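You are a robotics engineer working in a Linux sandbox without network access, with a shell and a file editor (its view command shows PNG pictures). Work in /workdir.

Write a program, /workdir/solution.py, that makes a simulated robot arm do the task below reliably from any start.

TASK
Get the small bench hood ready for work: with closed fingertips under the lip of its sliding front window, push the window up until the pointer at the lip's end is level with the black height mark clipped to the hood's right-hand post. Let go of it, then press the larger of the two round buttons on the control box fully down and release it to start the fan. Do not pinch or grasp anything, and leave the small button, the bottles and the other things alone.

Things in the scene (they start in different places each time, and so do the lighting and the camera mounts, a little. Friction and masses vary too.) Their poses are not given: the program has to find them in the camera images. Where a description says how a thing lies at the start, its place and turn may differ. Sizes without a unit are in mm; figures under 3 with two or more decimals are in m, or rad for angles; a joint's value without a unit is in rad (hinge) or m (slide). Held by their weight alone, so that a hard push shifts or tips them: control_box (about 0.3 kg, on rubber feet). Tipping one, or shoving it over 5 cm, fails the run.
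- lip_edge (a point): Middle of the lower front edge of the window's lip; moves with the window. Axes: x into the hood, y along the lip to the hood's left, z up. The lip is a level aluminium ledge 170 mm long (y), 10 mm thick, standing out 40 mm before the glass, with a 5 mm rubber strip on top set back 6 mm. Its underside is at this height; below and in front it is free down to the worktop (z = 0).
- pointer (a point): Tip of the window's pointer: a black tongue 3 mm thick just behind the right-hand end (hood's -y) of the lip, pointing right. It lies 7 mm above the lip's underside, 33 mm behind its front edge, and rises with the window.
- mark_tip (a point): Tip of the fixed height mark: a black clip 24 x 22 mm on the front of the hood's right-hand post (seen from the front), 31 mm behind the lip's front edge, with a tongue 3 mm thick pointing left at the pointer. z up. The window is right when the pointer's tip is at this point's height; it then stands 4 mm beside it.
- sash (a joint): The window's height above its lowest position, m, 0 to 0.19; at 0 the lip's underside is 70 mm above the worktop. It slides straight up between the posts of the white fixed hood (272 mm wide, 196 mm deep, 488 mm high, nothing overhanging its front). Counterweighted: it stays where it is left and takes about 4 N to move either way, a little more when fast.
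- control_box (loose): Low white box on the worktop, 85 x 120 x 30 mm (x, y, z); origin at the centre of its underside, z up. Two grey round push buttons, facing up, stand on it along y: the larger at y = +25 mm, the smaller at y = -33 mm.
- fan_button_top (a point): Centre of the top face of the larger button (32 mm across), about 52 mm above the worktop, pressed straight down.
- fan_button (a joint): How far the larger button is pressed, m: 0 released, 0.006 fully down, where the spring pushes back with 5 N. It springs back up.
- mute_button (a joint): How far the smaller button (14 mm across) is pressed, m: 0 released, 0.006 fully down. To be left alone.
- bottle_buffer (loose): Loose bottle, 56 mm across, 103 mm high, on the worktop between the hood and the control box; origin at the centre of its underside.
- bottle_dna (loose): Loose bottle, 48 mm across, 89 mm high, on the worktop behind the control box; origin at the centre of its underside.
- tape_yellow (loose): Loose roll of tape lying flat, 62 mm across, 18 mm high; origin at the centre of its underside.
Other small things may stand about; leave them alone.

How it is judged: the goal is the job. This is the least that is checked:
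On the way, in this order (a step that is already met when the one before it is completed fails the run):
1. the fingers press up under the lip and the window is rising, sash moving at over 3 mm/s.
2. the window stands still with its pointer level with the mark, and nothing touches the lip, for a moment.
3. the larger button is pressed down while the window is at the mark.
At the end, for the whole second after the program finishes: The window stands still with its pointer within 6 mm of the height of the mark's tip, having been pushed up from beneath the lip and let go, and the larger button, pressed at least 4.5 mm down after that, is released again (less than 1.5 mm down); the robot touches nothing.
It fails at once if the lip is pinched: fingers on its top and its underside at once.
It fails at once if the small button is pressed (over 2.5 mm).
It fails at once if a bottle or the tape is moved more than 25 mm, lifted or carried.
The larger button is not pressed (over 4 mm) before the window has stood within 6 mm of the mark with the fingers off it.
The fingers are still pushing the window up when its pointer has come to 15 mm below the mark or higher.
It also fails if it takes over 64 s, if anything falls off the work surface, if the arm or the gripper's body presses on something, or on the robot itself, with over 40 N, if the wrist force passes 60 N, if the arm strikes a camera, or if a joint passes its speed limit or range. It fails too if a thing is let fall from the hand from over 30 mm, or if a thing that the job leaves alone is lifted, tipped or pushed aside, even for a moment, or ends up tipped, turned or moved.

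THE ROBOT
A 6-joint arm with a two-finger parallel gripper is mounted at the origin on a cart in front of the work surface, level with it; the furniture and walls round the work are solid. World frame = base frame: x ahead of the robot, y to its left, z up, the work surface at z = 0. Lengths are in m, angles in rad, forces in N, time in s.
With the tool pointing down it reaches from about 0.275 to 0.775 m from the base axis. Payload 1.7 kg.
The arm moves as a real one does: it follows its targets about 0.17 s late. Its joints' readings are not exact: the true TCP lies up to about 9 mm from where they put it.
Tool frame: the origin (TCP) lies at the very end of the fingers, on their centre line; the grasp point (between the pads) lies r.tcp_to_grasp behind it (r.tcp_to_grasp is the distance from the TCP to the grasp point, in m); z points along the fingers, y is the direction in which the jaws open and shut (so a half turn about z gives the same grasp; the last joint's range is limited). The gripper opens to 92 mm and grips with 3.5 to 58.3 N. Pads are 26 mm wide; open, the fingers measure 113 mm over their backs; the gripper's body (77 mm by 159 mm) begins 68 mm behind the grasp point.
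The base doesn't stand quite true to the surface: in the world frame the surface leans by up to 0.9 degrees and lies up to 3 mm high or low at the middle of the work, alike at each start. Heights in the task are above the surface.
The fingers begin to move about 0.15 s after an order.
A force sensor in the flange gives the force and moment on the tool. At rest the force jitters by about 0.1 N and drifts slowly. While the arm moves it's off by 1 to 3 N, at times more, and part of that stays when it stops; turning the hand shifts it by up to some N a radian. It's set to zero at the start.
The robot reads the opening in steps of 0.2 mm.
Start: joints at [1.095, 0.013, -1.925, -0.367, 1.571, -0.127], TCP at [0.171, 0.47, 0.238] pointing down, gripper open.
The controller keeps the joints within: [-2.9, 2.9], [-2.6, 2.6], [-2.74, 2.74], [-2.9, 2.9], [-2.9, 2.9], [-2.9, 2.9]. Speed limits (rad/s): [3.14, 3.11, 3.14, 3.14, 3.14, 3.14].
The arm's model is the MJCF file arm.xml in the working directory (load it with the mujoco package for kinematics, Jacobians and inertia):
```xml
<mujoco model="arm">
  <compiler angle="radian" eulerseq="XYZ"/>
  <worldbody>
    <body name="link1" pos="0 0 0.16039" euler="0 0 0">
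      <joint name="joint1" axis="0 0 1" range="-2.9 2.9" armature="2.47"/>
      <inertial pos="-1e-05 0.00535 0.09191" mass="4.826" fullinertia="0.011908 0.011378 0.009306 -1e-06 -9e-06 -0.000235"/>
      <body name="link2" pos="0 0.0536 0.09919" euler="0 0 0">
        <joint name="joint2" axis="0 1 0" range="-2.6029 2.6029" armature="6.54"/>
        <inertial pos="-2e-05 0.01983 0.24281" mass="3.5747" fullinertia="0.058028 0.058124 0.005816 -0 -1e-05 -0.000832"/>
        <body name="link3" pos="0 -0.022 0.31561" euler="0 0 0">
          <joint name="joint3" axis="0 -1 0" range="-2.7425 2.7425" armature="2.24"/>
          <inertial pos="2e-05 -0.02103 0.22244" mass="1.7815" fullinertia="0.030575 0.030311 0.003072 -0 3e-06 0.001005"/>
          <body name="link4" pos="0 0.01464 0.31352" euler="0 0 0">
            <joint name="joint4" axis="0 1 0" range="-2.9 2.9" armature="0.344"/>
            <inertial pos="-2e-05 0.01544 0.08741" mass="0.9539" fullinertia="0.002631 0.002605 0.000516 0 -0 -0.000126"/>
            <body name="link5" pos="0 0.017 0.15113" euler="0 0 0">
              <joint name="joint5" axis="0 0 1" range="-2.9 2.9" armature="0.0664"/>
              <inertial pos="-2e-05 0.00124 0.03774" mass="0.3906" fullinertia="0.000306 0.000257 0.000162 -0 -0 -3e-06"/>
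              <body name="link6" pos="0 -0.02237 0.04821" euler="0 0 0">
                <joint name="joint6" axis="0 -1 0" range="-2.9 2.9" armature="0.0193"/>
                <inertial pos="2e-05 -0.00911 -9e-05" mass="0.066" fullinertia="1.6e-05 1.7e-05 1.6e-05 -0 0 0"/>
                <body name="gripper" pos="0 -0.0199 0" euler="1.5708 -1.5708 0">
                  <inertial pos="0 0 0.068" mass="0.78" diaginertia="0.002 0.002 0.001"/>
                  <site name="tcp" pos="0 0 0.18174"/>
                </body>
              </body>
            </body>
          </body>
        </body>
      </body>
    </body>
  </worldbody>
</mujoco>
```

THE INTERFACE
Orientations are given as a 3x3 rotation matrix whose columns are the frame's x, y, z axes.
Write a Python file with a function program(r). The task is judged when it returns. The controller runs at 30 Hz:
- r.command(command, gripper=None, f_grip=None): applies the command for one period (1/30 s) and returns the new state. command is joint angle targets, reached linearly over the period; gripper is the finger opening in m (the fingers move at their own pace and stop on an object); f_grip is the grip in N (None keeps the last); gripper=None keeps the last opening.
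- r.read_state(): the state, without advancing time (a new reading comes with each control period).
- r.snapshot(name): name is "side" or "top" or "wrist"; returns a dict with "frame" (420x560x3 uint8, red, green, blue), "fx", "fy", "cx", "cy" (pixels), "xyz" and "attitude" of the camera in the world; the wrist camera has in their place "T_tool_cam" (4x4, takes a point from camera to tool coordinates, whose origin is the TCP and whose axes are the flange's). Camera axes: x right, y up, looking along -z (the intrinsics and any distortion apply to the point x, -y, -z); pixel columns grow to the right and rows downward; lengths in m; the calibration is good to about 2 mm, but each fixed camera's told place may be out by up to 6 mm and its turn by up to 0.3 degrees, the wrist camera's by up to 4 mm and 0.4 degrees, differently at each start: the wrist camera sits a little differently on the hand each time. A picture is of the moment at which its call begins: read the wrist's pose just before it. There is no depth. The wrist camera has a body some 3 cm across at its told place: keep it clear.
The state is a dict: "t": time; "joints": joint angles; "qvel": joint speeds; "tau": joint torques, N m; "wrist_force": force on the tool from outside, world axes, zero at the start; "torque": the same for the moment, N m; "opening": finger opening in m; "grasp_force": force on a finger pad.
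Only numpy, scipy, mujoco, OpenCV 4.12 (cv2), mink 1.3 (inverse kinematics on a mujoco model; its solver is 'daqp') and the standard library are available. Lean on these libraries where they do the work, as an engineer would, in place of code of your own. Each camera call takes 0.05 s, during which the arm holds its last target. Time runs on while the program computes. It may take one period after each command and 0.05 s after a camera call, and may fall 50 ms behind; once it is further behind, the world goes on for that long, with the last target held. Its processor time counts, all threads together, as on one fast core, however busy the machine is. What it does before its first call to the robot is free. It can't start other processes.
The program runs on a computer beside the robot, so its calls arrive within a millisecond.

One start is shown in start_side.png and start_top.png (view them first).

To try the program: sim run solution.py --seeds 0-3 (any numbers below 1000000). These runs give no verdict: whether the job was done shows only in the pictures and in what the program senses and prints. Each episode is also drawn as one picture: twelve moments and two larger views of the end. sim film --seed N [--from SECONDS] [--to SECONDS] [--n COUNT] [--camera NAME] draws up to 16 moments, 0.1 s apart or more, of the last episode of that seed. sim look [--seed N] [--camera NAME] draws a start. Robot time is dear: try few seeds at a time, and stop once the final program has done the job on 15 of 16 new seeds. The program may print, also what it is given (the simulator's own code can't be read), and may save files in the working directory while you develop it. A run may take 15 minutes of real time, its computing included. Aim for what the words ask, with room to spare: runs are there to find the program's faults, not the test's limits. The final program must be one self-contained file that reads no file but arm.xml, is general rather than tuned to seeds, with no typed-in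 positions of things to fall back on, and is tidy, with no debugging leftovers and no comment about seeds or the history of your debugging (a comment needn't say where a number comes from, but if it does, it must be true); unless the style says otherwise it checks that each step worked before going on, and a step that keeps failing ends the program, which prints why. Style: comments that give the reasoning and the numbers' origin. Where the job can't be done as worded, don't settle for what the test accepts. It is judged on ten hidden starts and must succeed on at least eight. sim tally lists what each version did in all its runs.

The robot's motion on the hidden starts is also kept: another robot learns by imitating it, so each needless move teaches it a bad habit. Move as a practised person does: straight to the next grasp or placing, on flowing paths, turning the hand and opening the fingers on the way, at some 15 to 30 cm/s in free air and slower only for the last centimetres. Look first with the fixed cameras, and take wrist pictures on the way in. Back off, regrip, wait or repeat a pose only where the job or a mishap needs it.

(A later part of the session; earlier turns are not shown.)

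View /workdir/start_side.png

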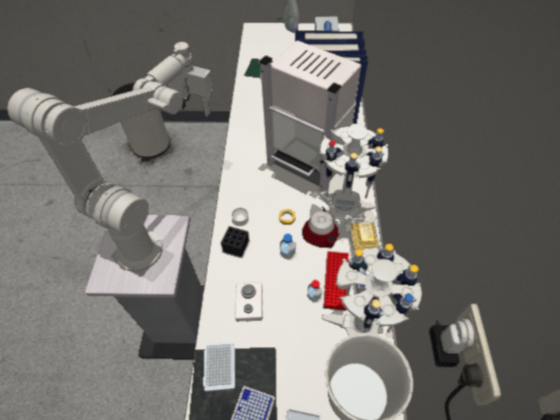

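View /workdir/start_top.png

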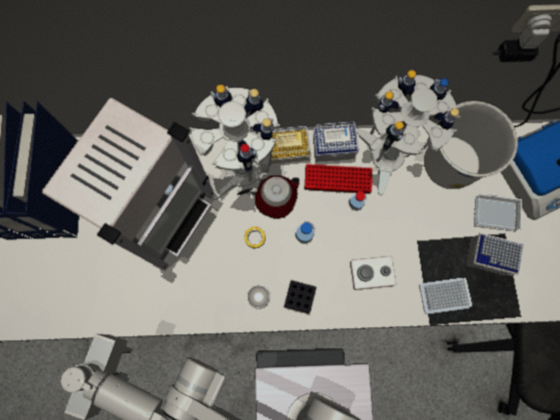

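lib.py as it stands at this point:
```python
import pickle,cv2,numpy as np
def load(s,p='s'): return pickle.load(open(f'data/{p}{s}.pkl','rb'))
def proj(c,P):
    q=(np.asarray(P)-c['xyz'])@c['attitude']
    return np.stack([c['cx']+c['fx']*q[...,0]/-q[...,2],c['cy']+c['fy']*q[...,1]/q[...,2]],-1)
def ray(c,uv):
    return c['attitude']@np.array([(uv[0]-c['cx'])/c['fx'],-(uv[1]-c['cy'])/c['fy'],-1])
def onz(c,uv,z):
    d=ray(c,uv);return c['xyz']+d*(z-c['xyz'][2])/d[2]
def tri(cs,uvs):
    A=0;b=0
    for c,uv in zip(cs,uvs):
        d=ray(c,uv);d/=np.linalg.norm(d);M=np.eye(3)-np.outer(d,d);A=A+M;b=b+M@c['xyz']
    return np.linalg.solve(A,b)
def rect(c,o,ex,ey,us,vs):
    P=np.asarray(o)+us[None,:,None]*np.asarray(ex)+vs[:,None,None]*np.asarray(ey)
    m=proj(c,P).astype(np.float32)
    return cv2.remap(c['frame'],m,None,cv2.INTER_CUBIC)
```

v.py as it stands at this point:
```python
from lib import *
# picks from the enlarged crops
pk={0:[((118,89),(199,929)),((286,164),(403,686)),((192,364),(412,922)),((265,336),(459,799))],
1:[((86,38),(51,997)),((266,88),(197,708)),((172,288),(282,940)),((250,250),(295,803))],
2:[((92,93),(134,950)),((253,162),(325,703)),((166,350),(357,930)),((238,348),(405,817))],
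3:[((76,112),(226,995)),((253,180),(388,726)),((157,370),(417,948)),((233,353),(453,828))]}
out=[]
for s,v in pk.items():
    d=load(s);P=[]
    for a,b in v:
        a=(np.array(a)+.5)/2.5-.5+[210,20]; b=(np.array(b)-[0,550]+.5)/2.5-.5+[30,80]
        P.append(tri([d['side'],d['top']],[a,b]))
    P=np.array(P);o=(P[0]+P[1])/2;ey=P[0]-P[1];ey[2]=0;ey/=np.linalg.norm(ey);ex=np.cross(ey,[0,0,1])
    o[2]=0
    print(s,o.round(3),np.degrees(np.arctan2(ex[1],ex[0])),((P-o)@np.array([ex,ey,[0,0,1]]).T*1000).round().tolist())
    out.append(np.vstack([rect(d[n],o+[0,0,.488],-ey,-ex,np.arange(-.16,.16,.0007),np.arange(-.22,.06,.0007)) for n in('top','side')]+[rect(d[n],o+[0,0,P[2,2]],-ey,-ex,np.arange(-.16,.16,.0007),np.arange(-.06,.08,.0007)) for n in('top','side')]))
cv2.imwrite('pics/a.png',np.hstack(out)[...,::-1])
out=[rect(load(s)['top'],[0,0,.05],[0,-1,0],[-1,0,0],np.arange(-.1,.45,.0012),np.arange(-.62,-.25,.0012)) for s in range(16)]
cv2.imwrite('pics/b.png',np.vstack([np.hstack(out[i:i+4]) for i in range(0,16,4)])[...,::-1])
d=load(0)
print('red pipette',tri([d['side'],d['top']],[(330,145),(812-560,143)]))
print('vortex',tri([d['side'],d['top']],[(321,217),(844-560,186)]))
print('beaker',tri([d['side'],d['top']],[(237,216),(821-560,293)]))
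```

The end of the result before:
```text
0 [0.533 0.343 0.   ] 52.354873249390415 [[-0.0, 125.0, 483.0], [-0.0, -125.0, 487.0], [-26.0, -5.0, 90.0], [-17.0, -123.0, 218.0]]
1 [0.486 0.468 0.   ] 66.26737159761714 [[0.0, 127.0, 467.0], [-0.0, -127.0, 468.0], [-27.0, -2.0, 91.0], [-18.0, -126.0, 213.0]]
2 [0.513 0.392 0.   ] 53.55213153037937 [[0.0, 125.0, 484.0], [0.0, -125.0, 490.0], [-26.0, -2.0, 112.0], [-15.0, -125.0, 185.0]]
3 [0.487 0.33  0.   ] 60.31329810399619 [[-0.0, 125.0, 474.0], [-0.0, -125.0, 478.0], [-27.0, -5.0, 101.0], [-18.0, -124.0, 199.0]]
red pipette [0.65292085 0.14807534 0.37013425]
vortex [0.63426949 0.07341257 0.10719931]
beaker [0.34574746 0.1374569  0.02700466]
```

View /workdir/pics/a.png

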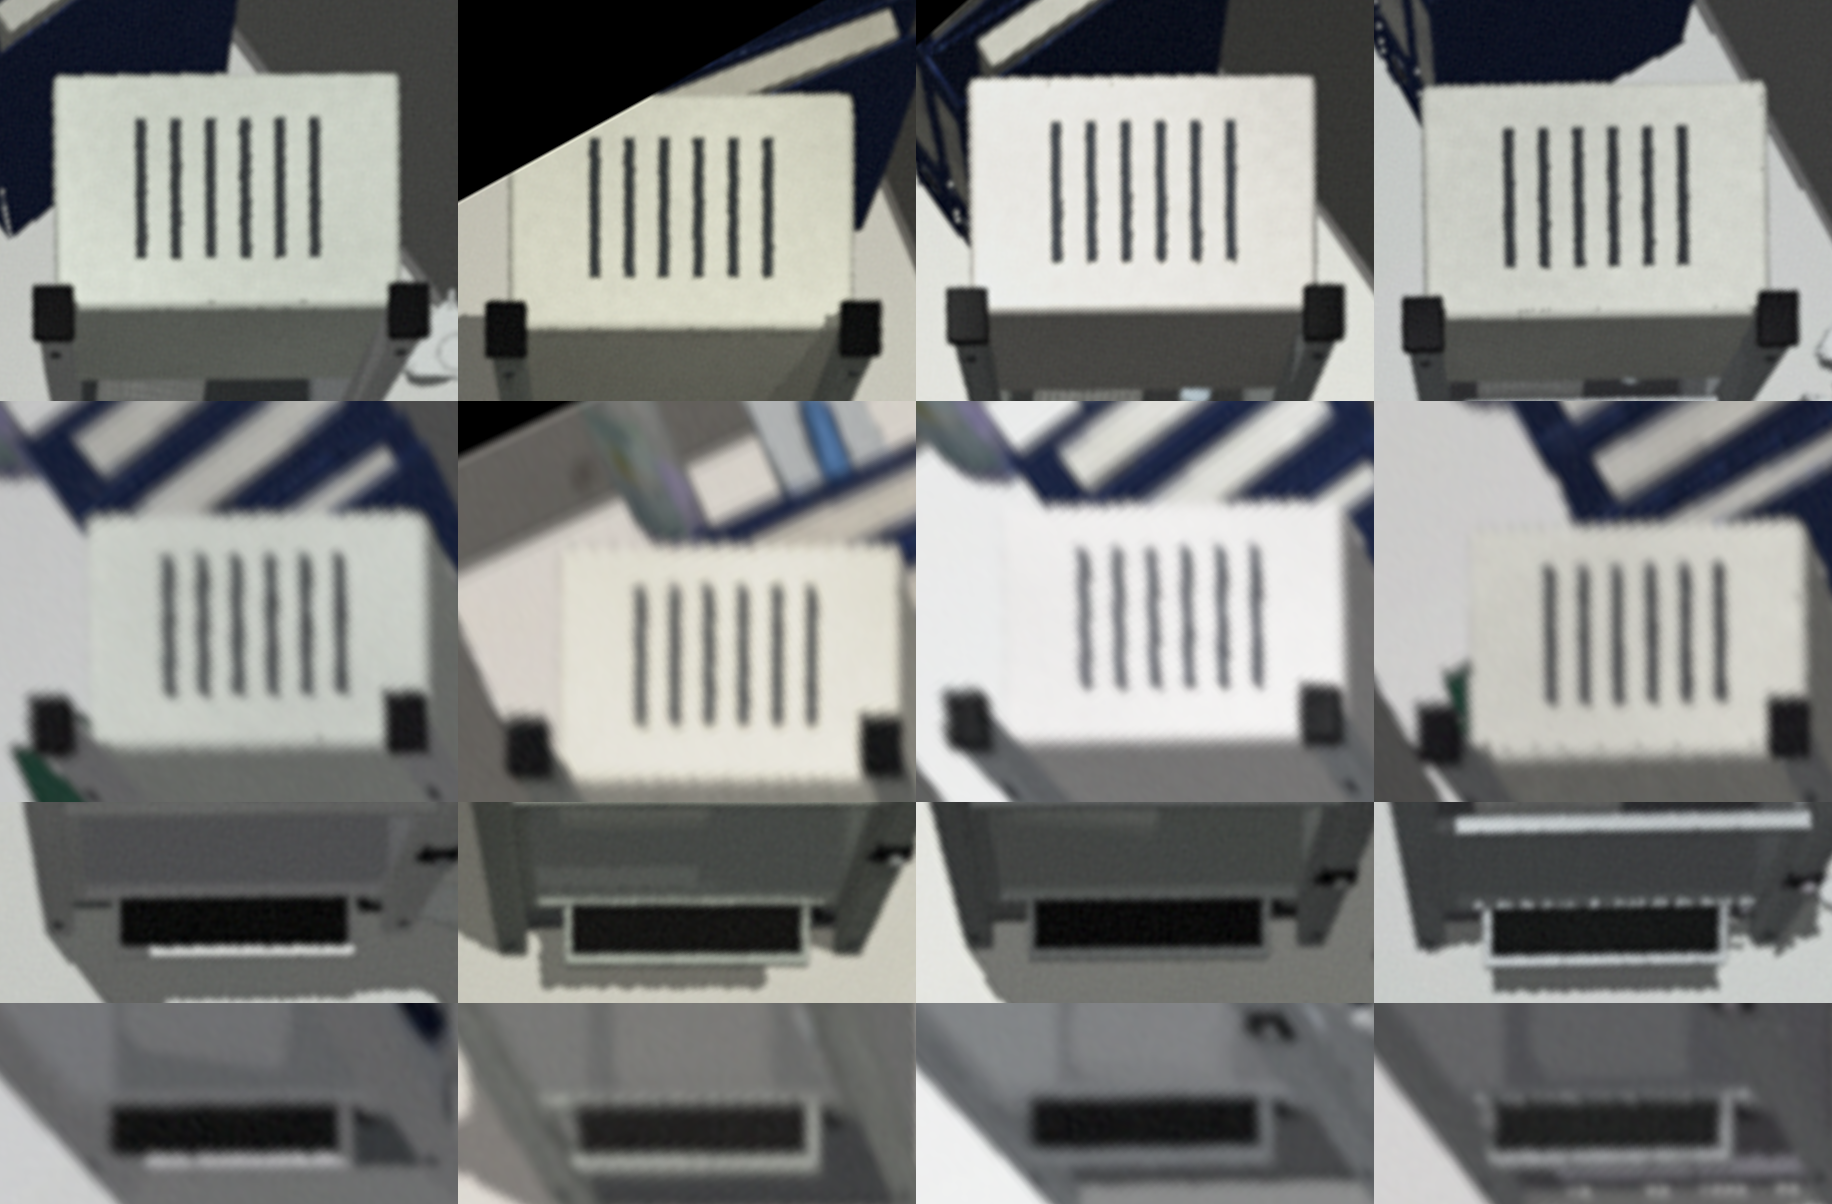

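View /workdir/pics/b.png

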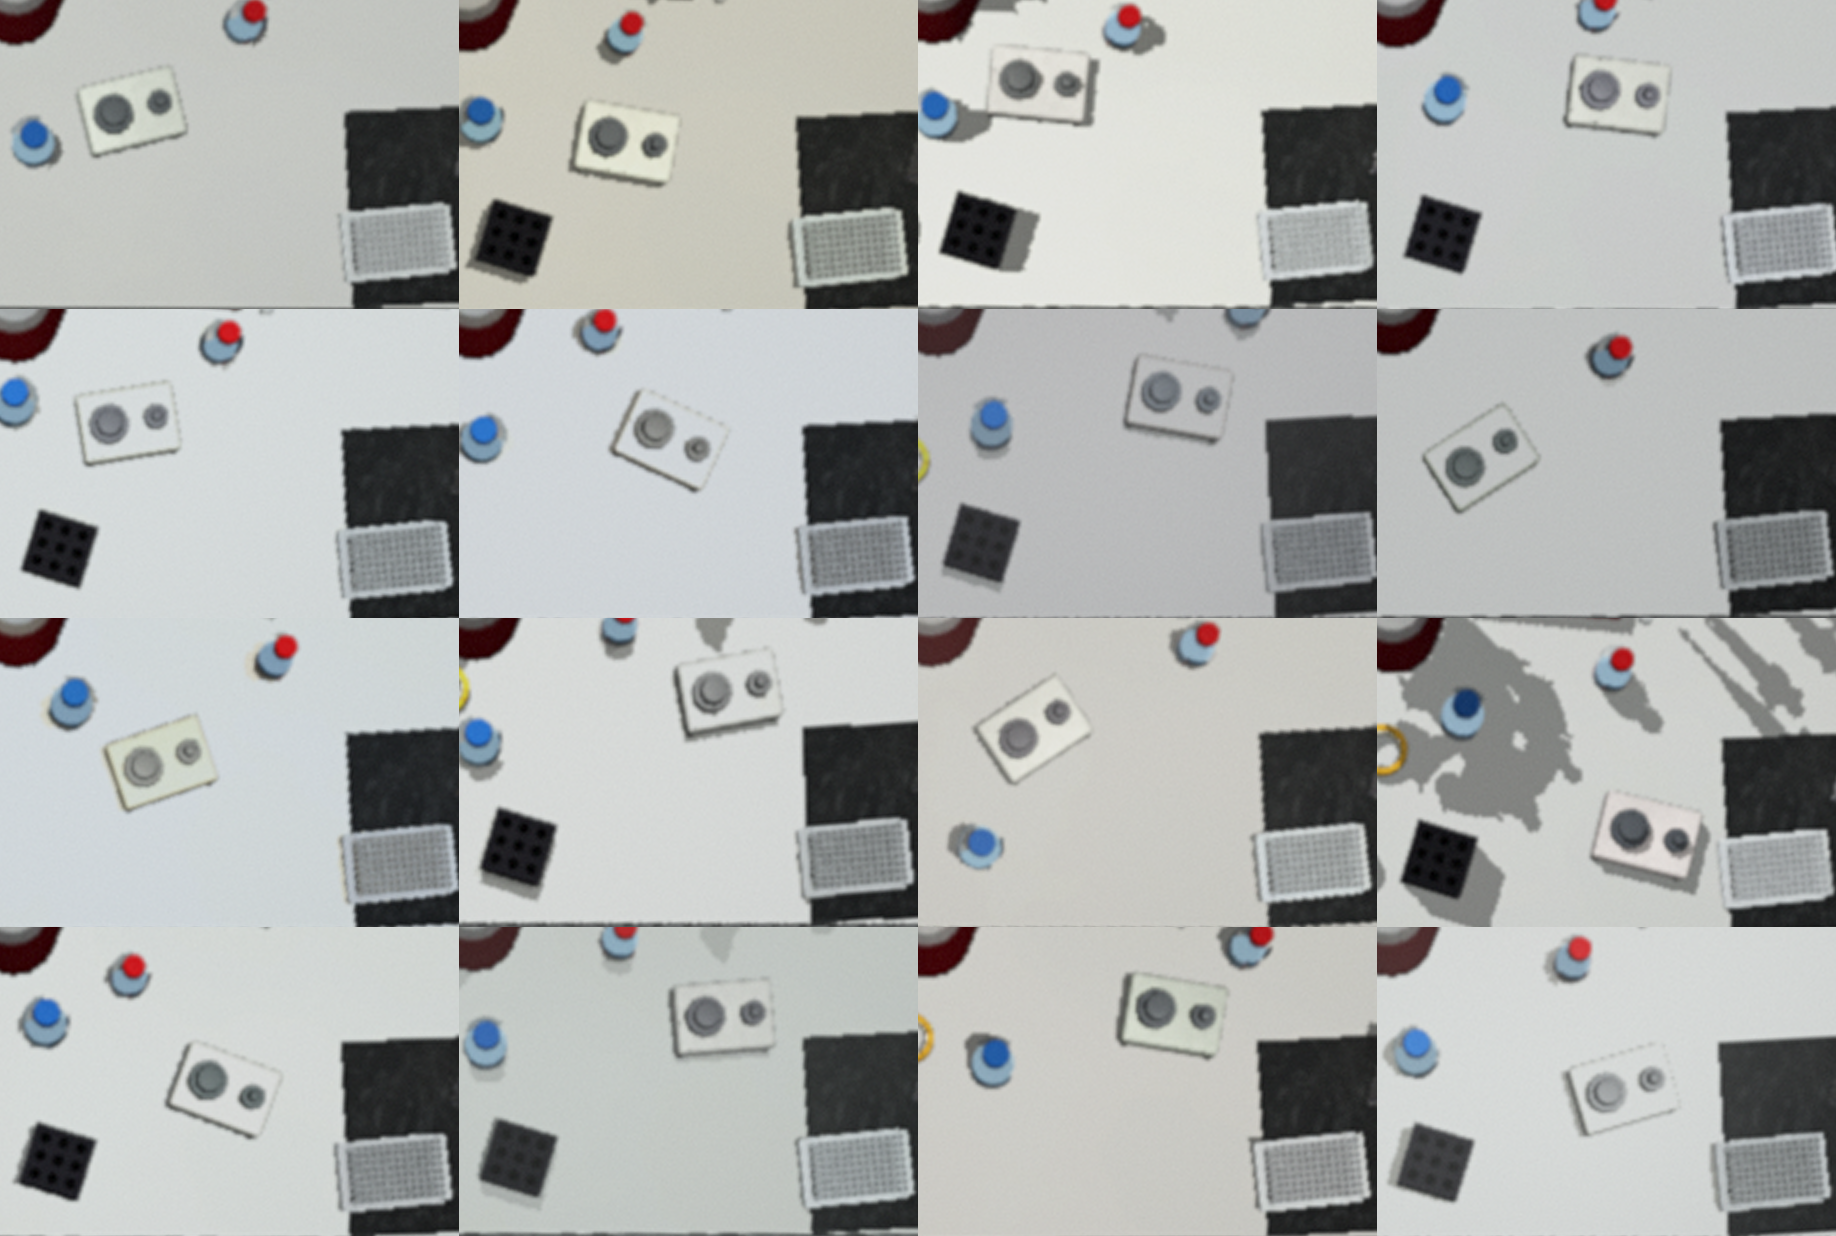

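```bash
cd /workdir; cat > v.py <<'E'
from lib import *
import mujoco
m=mujoco.MjModel.from_xml_path('arm.xml');dd=mujoco.MjData(m)
d=load(1);dd.qpos[:]=d['state']['joints'];mujoco.mj_kinematics(m,dd)
print(dd.xpos.round(3),dd.site_xpos,dd.site_xmat.reshape(3,3).round(2))
o=[]
for n,(x0,y0,x1,y1) in (('side',(0,20,250,290)),('top',(30,300,280,420))):
    im=cv2.resize(d[n]['frame'][y0:y1,x0:x1],None,fx=5,fy=5,interpolation=cv2.INTER_CUBIC)
    for i,p in enumerate(list(dd.xpos[1:])+[dd.site_xpos[0]]):
        u=((proj(d[n],p)-[x0,y0]+.5)*5).astype(int);cv2.circle(im,tuple(u),4,(255,0,0),-1);cv2.putText(im,str(i+1),tuple(u),0,.7,(255,0,0))
    o.append(im)
cv2.imwrite('pics/a.png',np.vstack(o)[...,::-1])
E
python3 v.py; sim film --seed 1 --n 2
```

View /workdir/pics/a.png

```text
[[ 0.     0.     0.   ]
 [ 0.     0.     0.16 ]
 [-0.048  0.025  0.26 ]
 [-0.026  0.018  0.575]
 [ 0.095  0.285  0.462]
 [ 0.149  0.427  0.462]
 [ 0.171  0.47   0.44 ]
 [ 0.171  0.47   0.42 ]] [[0.17075815 0.4696537  0.2379636 ]] [[ 0.34  0.94 -0.  ]
 [ 0.94 -0.34 -0.  ]
 [-0.   -0.   -1.  ]]
picture: /workdir/pics/part_0_1.png
```

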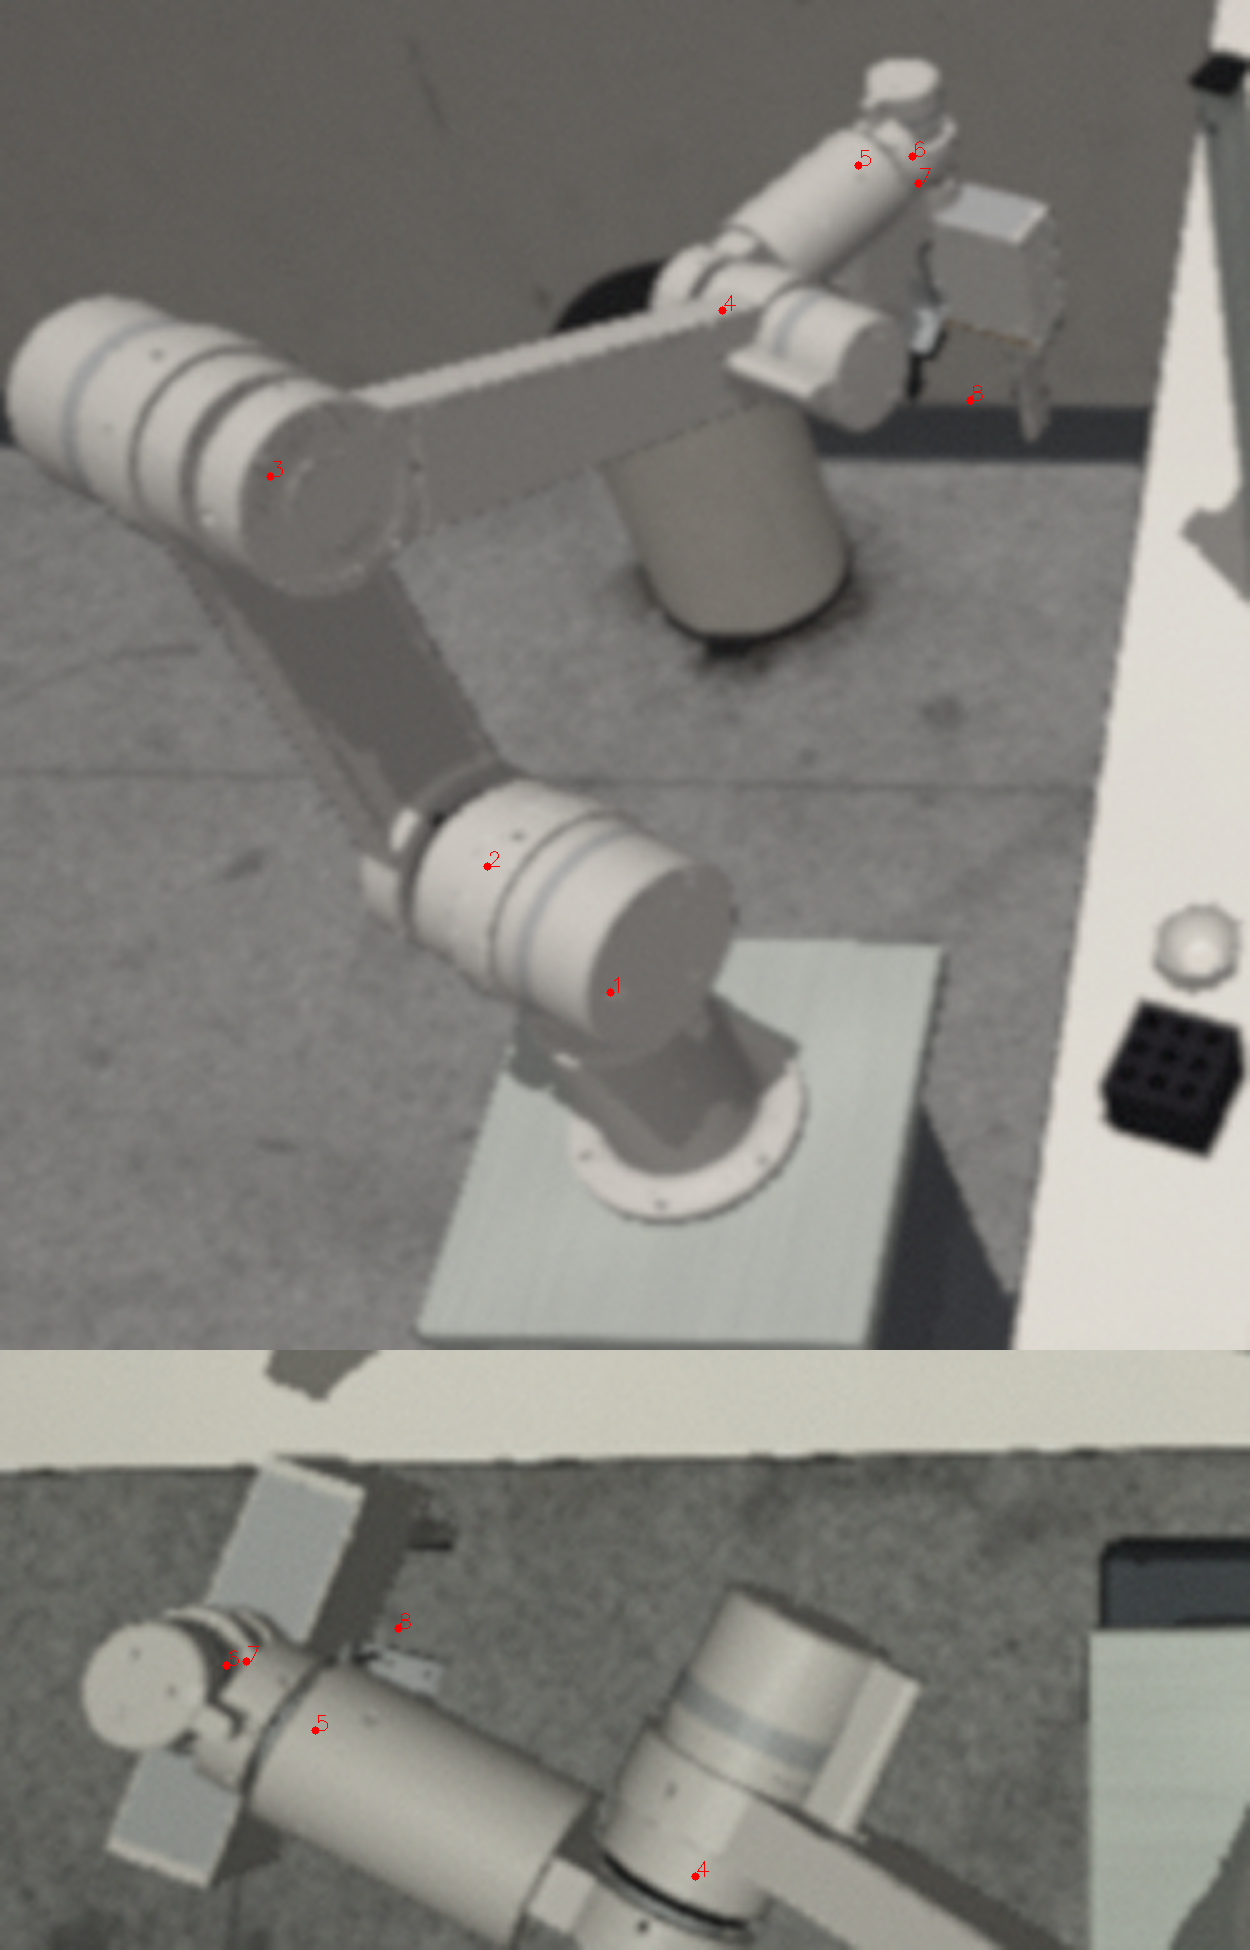

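```bash
cd /workdir; cat > det.py <<'E'
from lib import *
import time
from scipy.optimize import minimize
from scipy.ndimage import map_coordinates
def rz(a): return np.array([[np.cos(a),-np.sin(a),0],[np.sin(a),np.cos(a),0],[0,0,1]])
def find(c,z,pat,half,step,xs,ys,angs):
    g=dict(c,frame=cv2.cvtColor(c['frame'],cv2.COLOR_RGB2GRAY).astype(np.float32))
    im=rect(g,[0,0,z],[1,0,0],[0,1,0],xs,ys)
    n=int(half/step);t=np.arange(-n*3-1,n*3+2)*step/3;X,Y=np.meshgrid(t,t);best=(-1,)
    for a in angs:
        T=cv2.resize(pat(X*np.cos(a)+Y*np.sin(a),-X*np.sin(a)+Y*np.cos(a)).astype(np.float32),(2*n+1,)*2,interpolation=cv2.INTER_AREA)
        _,v,_,l=cv2.minMaxLoc(cv2.matchTemplate(im,-T,cv2.TM_CCOEFF_NORMED))
        if v>best[0]: best=(v,xs[l[0]+n],ys[l[1]+n],a)
    return best
slots=lambda x,y:(abs(x)<.05)&(abs(y)<.075)&(abs(y%.025-.0125)<.004)
btn=lambda x,y:(np.hypot(x,y-.025)<.023)|(np.hypot(x,y+.033)<.014)
if __name__=='__main__':
  H=[]
  for s in range(16):
    d=load(s);t=time.time()
    b=find(d['top'],.466,slots,.075,.003,np.arange(.2,.9,.003),np.arange(-.7,.8,.003),np.radians(np.arange(-45,135,3)))
    r=[find(d[n],.466,slots,.075,.001,b[1]+np.arange(-.12,.12,.001),b[2]+np.arange(-.12,.12,.001),b[3]+np.radians(np.arange(-3,3,.25))) for n in('top','side')]
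    k=find(d['top'],.04,btn,.05,.003,np.arange(.2,.8,.003),np.arange(-.6,.6,.003),np.radians(np.arange(0,360,10)))
    k2=[find(d[n],.04,btn,.05,.001,k[1]+np.arange(-.08,.08,.001),k[2]+np.arange(-.08,.08,.001),k[3]+np.radians(np.arange(-8,8,1))) for n in('top','side')]
    print(s,np.round(r,3).tolist(),np.round(k2,3).tolist())
    H.append(r[0][1:])
  np.save('data/H.npy',H)
E
python3 det.py
```

```text
0 [[0.861, 0.594, 0.42, 0.921], [0.718, 0.585, 0.411, 0.929]] [[0.908, 0.491, -0.061, 0.244], [0.902, 0.486, -0.064, 0.244]]
1 [[0.918, 0.518, 0.549, 1.156], [0.832, 0.526, 0.527, 1.156]] [[0.836, 0.453, -0.103, 6.109], [0.93, 0.461, -0.12, 6.109]]
2 [[0.752, 0.571, 0.47, 0.942], [0.859, 0.57, 0.47, 0.956]] [[0.858, 0.524, -0.048, 6.196], [0.875, 0.525, -0.051, 6.196]]
3 [[0.836, 0.529, 0.41, 1.065], [0.733, 0.533, 0.397, 1.069]] [[0.834, 0.511, -0.193, 6.161], [0.906, 0.515, -0.196, 6.161]]
4 [[0.759, 0.601, 0.432, 0.934], [0.711, 0.603, 0.423, 0.951]] [[0.882, 0.488, -0.055, 0.157], [0.91, 0.494, -0.065, 0.157]]
5 [[0.867, 0.534, 0.408, 0.986], [0.795, 0.531, 0.404, 1.004]] [[0.84, 0.467, -0.157, 5.847], [0.867, 0.47, -0.162, 5.864]]
6 [[0.82, 0.581, 0.425, 1.017], [0.734, 0.587, 0.421, 1.021]] [[0.787, 0.519, -0.217, 6.126], [0.909, 0.523, -0.215, 6.109]]
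7 [[0.784, 0.489, 0.468, 0.982], [0.716, 0.487, 0.461, 0.986]] [[0.913, 0.445, -0.026, 0.559], [0.873, 0.442, -0.031, 0.576]]
8 [[0.671, 0.484, 0.559, 1.113], [0.786, 0.465, 0.554, 1.121]] [[0.878, 0.451, -0.096, 0.332], [0.901, 0.454, -0.108, 0.332]]
9 [[0.841, 0.608, 0.424, 1.113], [0.778, 0.595, 0.416, 1.126]] [[0.733, 0.614, -0.33, 4.782], [0.432, 0.603, -0.346, 4.747]]
10 [[0.851, 0.608, 0.417, 0.956], [0.768, 0.604, 0.418, 0.969]] [[0.894, 0.491, -0.041, 0.576], [0.894, 0.491, -0.039, 0.593]]
11 [[0.093, 0.313, 0.684, 0.314], [0.092, 0.316, 0.717, 0.415]] [[0.829, 0.362, -0.23, 6.039], [0.871, 0.374, -0.234, 6.039]]
12 [[0.777, 0.616, 0.471, 0.96], [0.821, 0.61, 0.464, 0.977]] [[0.878, 0.429, -0.173, 5.917], [0.908, 0.427, -0.182, 5.934]]
13 [[0.847, 0.531, 0.528, 0.982], [0.839, 0.526, 0.523, 0.99]] [[0.856, 0.516, -0.221, 0.07], [0.922, 0.509, -0.227, 0.087]]
14 [[0.869, 0.595, 0.434, 1.139], [0.772, 0.595, 0.41, 1.143]] [[0.89, 0.521, -0.21, 6.126], [0.849, 0.523, -0.226, 6.126]]
15 [[0.907, 0.521, 0.4, 0.934], [0.792, 0.521, 0.387, 0.934]] [[0.883, 0.429, -0.198, 0.279], [0.933, 0.43, -0.207, 0.279]]
```

```bash
cd /workdir; cat > kin.py <<'E'
from lib import *
import mujoco
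from scipy.spatial.transform import Rotation as Ro
m=mujoco.MjModel.from_xml_path('arm.xml');dd=mujoco.MjData(m)
Q0=np.array([1.095,0.013,-1.925,-0.367,1.571,-0.127])
def fk(q):
    dd.qpos[:]=q;mujoco.mj_kinematics(m,dd);mujoco.mj_comPos(m,dd);return dd.site_xpos[0].copy(),dd.site_xmat[0].reshape(3,3).copy()
def ik(p,R,q=Q0):
    q=q.copy();J=np.zeros((6,6))
    for i in range(100):
        a,b=fk(q);e=np.r_[p-a,Ro.from_matrix(R@b.T).as_rotvec()]
        if np.linalg.norm(e)<1e-6:break
        mujoco.mj_jacSite(m,dd,J[:3],J[3:],0);s=np.linalg.solve(J.T@J+1e-5*np.eye(6),J.T@e);q+=s/max(1,abs(s).max()/.2)
    return q
def rz(a): return Ro.from_euler('z',a).as_matrix()
def tool(yaw,th,roll=0):
    z=np.array([np.cos(th),0,-np.sin(th)]);y=np.array([0,-1,0]);return rz(yaw)@np.array([np.cross(y,z),y,z]).T@rz(roll)
def spheres(q):
    fk(q);S=[]
    def seg(b,a,c,r):
        for t in np.linspace(0,1,8): S.append(np.r_[dd.xpos[b]+dd.xmat[b].reshape(3,3)@(np.array(a)*(1-t)+np.array(c)*t),r])
    seg(4,[0,-.09,0],[0,.025,0],.037);seg(4,[0,.017,.04],[0,.017,.15],.034);seg(6,[0,-.02,0],[0,.075,0],.026)
    return np.array(S)
def cyl(S,x,y,r,h):
    a=np.maximum(np.hypot(S[:,0]-x,S[:,1]-y)-r,0);b=np.maximum(S[:,2]-h,0);return (np.hypot(a,b)-S[:,3]).min()
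def wcam(w,q):
    p,R=fk(q);T=w['T_tool_cam'];return dict(w,xyz=p+R@T[:3,3],attitude=R@T[:3,:3])
E
cat > v.py <<'E'
from kin import *
H=np.load('data/H.npy');L=[];B=[]
for s,h in enumerate(H):
    c=load(s)['top'];f=c['frame'].astype(int);mk=((f[...,2]-f[...,0]>55));mk[:190]=0;mk[:,:220]=0;mk[:,400:]=0
    v,u=np.nonzero(mk);b=onz(c,(u.mean(),v.mean()),.1)
    if s!=11:L.append((h[0]-.146*np.cos(h[2]),h[1]-.146*np.sin(h[2]),h[2]));B.append(b);print(s,np.round(L[-1],3),b.round(3))
for th in (35,40,45,50,55,60):
  for g in (0,10,20,30):
    t=np.radians(th);G=np.radians(g);te=np.arctan(np.tan(t)/np.cos(G));res=[]
    for (x,y,a),b in zip(L,B):
        p=np.array([x,y,.07])+rz(a)@[.015-.01*np.sin(te),0,-.015*np.tan(te)-.01*np.cos(te)-.008]
        q=ik(p,tool(a+G,t));S=spheres(q)
        res.append([(S[:,2]-S[:,3]).min(),cyl(S,.346,.137,.03,.05),cyl(S,.345,.035,.045,.05),cyl(S,*b[:2],.025,.103),*q[2:]])
    res=np.array(res);print(th,g,round(np.degrees(te)),(res[:,:4].min(0)*1000).round(),res[:,4:].min(0).round(2),res[:,4:].max(0).round(2))
o=[]
for s in (1,2,11,12):
    d=load(s);r=[]
    for n in('side','top'):
        u=proj(d[n],[.345,.09,.02]).astype(int);r.append(cv2.resize(d[n]['frame'][u[1]-45:u[1]+45,u[0]-45:u[0]+45],None,fx=5,fy=5,interpolation=cv2.INTER_CUBIC))
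    o.append(np.vstack(r))
cv2.imwrite('pics/a.png',np.hstack(o)[...,::-1])
E
python3 v.py
```

View /workdir/pics/a.png

```text
0 [0.506 0.304 0.921] [0.451 0.061 0.1  ]
1 [0.459 0.415 1.156] [0.478 0.074 0.1  ]
2 [0.485 0.352 0.942] [0.484 0.08  0.1  ]
3 [0.458 0.282 1.065] [0.502 0.019 0.1  ]
4 [0.514 0.315 0.934] [0.51  0.083 0.1  ]
5 [0.453 0.286 0.986] [0.466 0.072 0.1  ]
6 [0.504 0.301 1.017] [0.484 0.012 0.1  ]
7 [0.408 0.347 0.982] [0.498 0.146 0.1  ]
8 [0.419 0.428 1.113] [0.519 0.014 0.1  ]
9 [0.543 0.293 1.113] [0.473 0.077 0.1  ]
10 [0.524 0.298 0.956] [0.347 0.025 0.1  ]
12 [0.532 0.351 0.96 ] [0.507 0.046 0.1  ]
13 [0.45  0.407 0.982] [0.482 0.068 0.1  ]
14 [0.534 0.301 1.139] [0.459 0.01  0.1  ]
15 [0.434 0.283 0.934] [0.472 0.053 0.1  ]
35 0 35 [-21. -37. -37. -26.] [-2.07 -2.69  1.97 -0.7 ] [-1.69 -2.17  2.31 -0.3 ]
35 10 35 [-11. -37. -37. -28.] [-2.11 -2.56  2.14 -0.94] [-1.71 -1.94  2.43 -0.47]
35 20 37 [  6. -28. -34. -33.] [-2.17 -2.37  2.3  -1.23] [-1.74 -1.62  2.5  -0.67]
35 30 39 [ 33.  -9. -17. -25.] [-2.22 -2.1   2.42 -1.53] [-1.77 -1.22  2.53 -0.91]
40 0 40 [  4. -37. -37. -24.] [-2.14 -2.59  1.93 -0.73] [-1.75 -2.07  2.24 -0.32]
40 10 40 [ 15. -25. -29. -28.] [-2.18 -2.46  2.09 -0.97] [-1.77 -1.85  2.35 -0.5 ]
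40 20 42 [ 32.  -5. -11. -35.] [-2.22 -2.28  2.23 -1.23] [-1.79 -1.56  2.41 -0.71]
40 30 44 [57. 11.  7. -7.] [-2.24 -2.02  2.34 -1.51] [-1.8  -1.21  2.44 -0.94]
45 0 45 [ 28. -15. -15. -23.] [-2.2  -2.47  1.89 -0.76] [-1.8  -1.96  2.17 -0.34]
45 10 45 [ 39.  -0.  -4. -31.] [-2.22 -2.34  2.04 -0.98] [-1.81 -1.76  2.27 -0.53]
45 20 47 [ 56.  13.  12. -21.] [-2.25 -2.17  2.16 -1.23] [-1.82 -1.5   2.33 -0.73]
45 30 49 [78. 30. 30.  9.] [-2.26 -1.93  2.26 -1.48] [-1.81 -1.2   2.35 -0.96]
50 0 50 [ 52.   9.   9. -24.] [-2.24 -2.35  1.85 -0.78] [-1.84 -1.85  2.1  -0.35]
50 10 50 [ 63.  19.  19. -23.] [-2.25 -2.22  1.98 -0.99] [-1.84 -1.67  2.18 -0.55]
50 20 52 [78. 31. 34. -2.] [-2.27 -2.06  2.09 -1.22] [-1.84 -1.44  2.24 -0.75]
50 30 54 [97. 48. 50. 23.] [-2.26 -1.84  2.17 -1.46] [-1.82 -1.18  2.27 -0.97]
55 0 55 [ 75.  29.  31. -14.] [-2.26 -2.21  1.82 -0.79] [-1.85 -1.74  2.03 -0.37]
55 10 55 [84. 37. 40. -3.] [-2.27 -2.09  1.93 -1.  ] [-1.85 -1.58  2.1  -0.56]
55 20 57 [97. 49. 54. 14.] [-2.27 -1.94  2.02 -1.21] [-1.84 -1.38  2.15 -0.76]
55 30 59 [114.  64.  68.  35.] [-2.26 -1.76  2.09 -1.43] [-1.81 -1.17  2.18 -0.97]
60 0 60 [95. 47. 52.  4.] [-2.27 -2.06  1.78 -0.79] [-1.85 -1.63  1.96 -0.37]
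60 10 60 [103.  54.  59.  14.] [-2.27 -1.95  1.87 -0.99] [-1.84 -1.49  2.02 -0.56]
60 20 62 [115.  65.  71.  29.] [-2.27 -1.83  1.95 -1.2 ] [-1.83 -1.32  2.06 -0.76]
60 30 63 [128.  78.  85.  45.] [-2.25 -1.67  2.01 -1.41] [-1.8  -1.15  2.09 -0.97]
```

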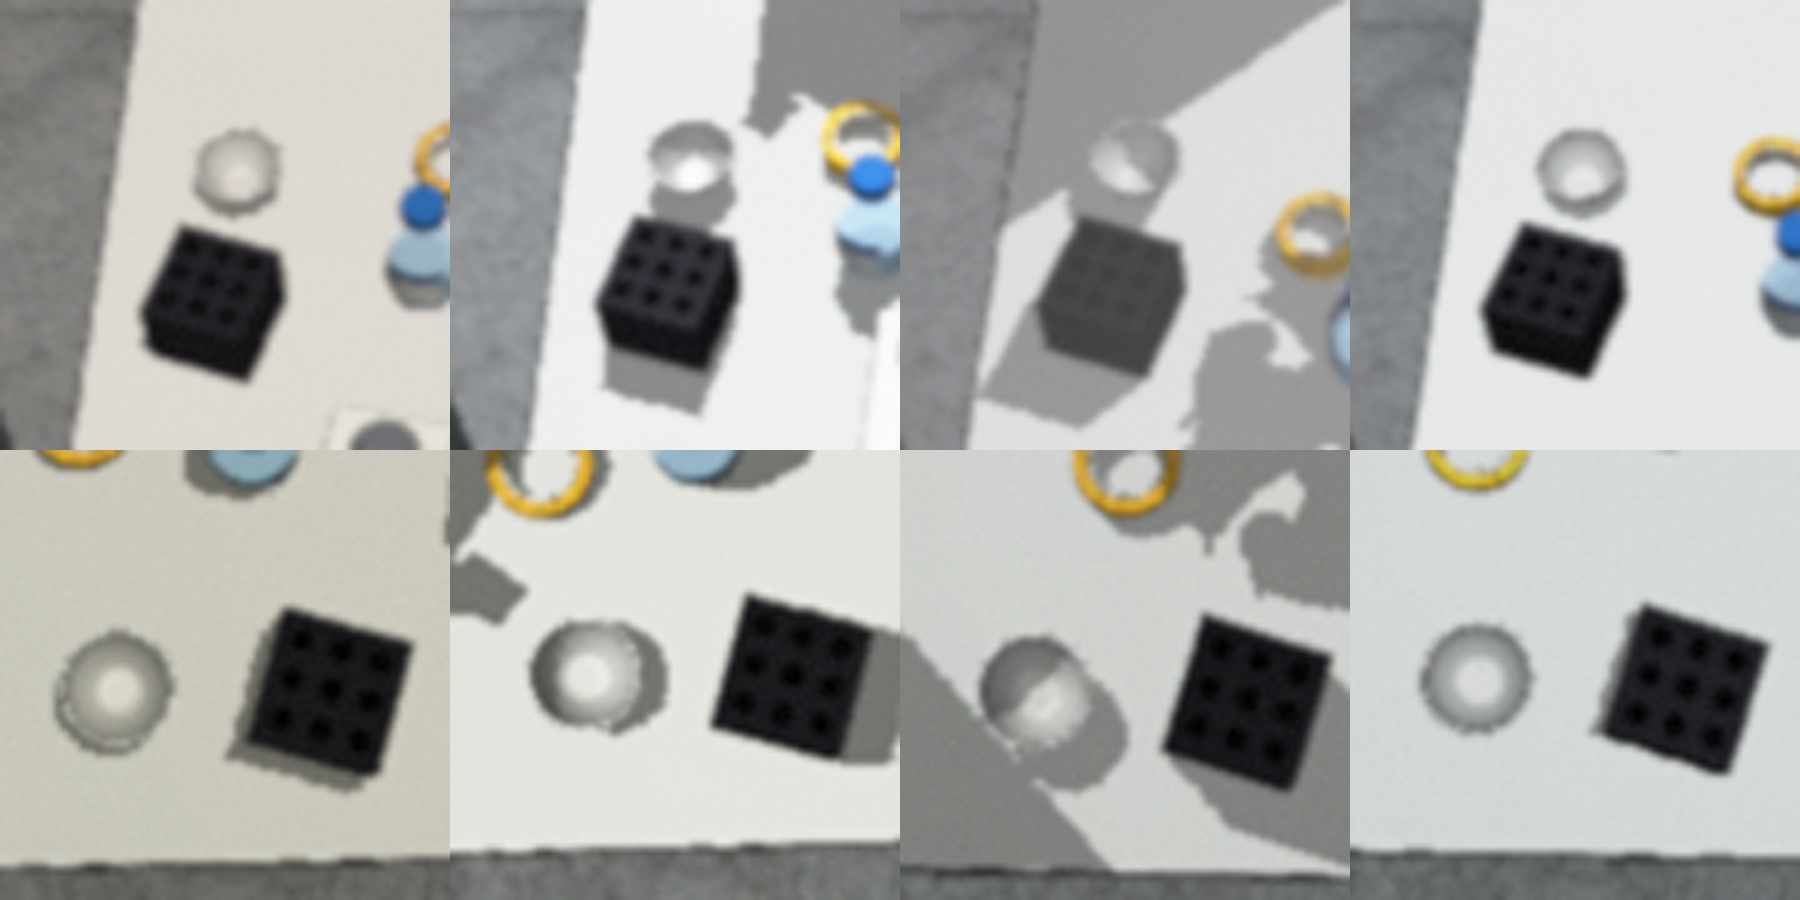

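```bash
cd /workdir; cat > v.py <<'E'
from kin import *
o=[]
for s in (1,2,4):
    w=load(s)['wrist'];T=w['T_tool_cam'];c=dict(w,xyz=T[:3,3],attitude=T[:3,:3])
    im=rect(c,[0,-.046,0],[0,0,1],[-1,0,0],np.arange(-.09,.01,.0002),np.arange(-.04,.04,.0002))
    im=np.clip(im*1.8,0,255).astype(np.uint8);im[::50]=(255,0,0);im[:,::50]=(255,0,0);o.append(im)
p=[]
d=load(9)
for n in('top','side'):
    r=[]
    for z in (.2,.25,.3):
        im=rect(d[n],[0,0,z],[0,-1,0],[-1,0,0],np.arange(500)*.002-.5,np.arange(250)*.002-.9).copy();im[::50]=(255,0,0);im[:,::50]=(255,0,0);r.append(im)
    p.append(np.hstack(r))
cv2.imwrite('pics/a.png',np.vstack([np.hstack(o)[:,:1500]]+p)[...,::-1])
E
python3 v.py
```

View /workdir/pics/a.png

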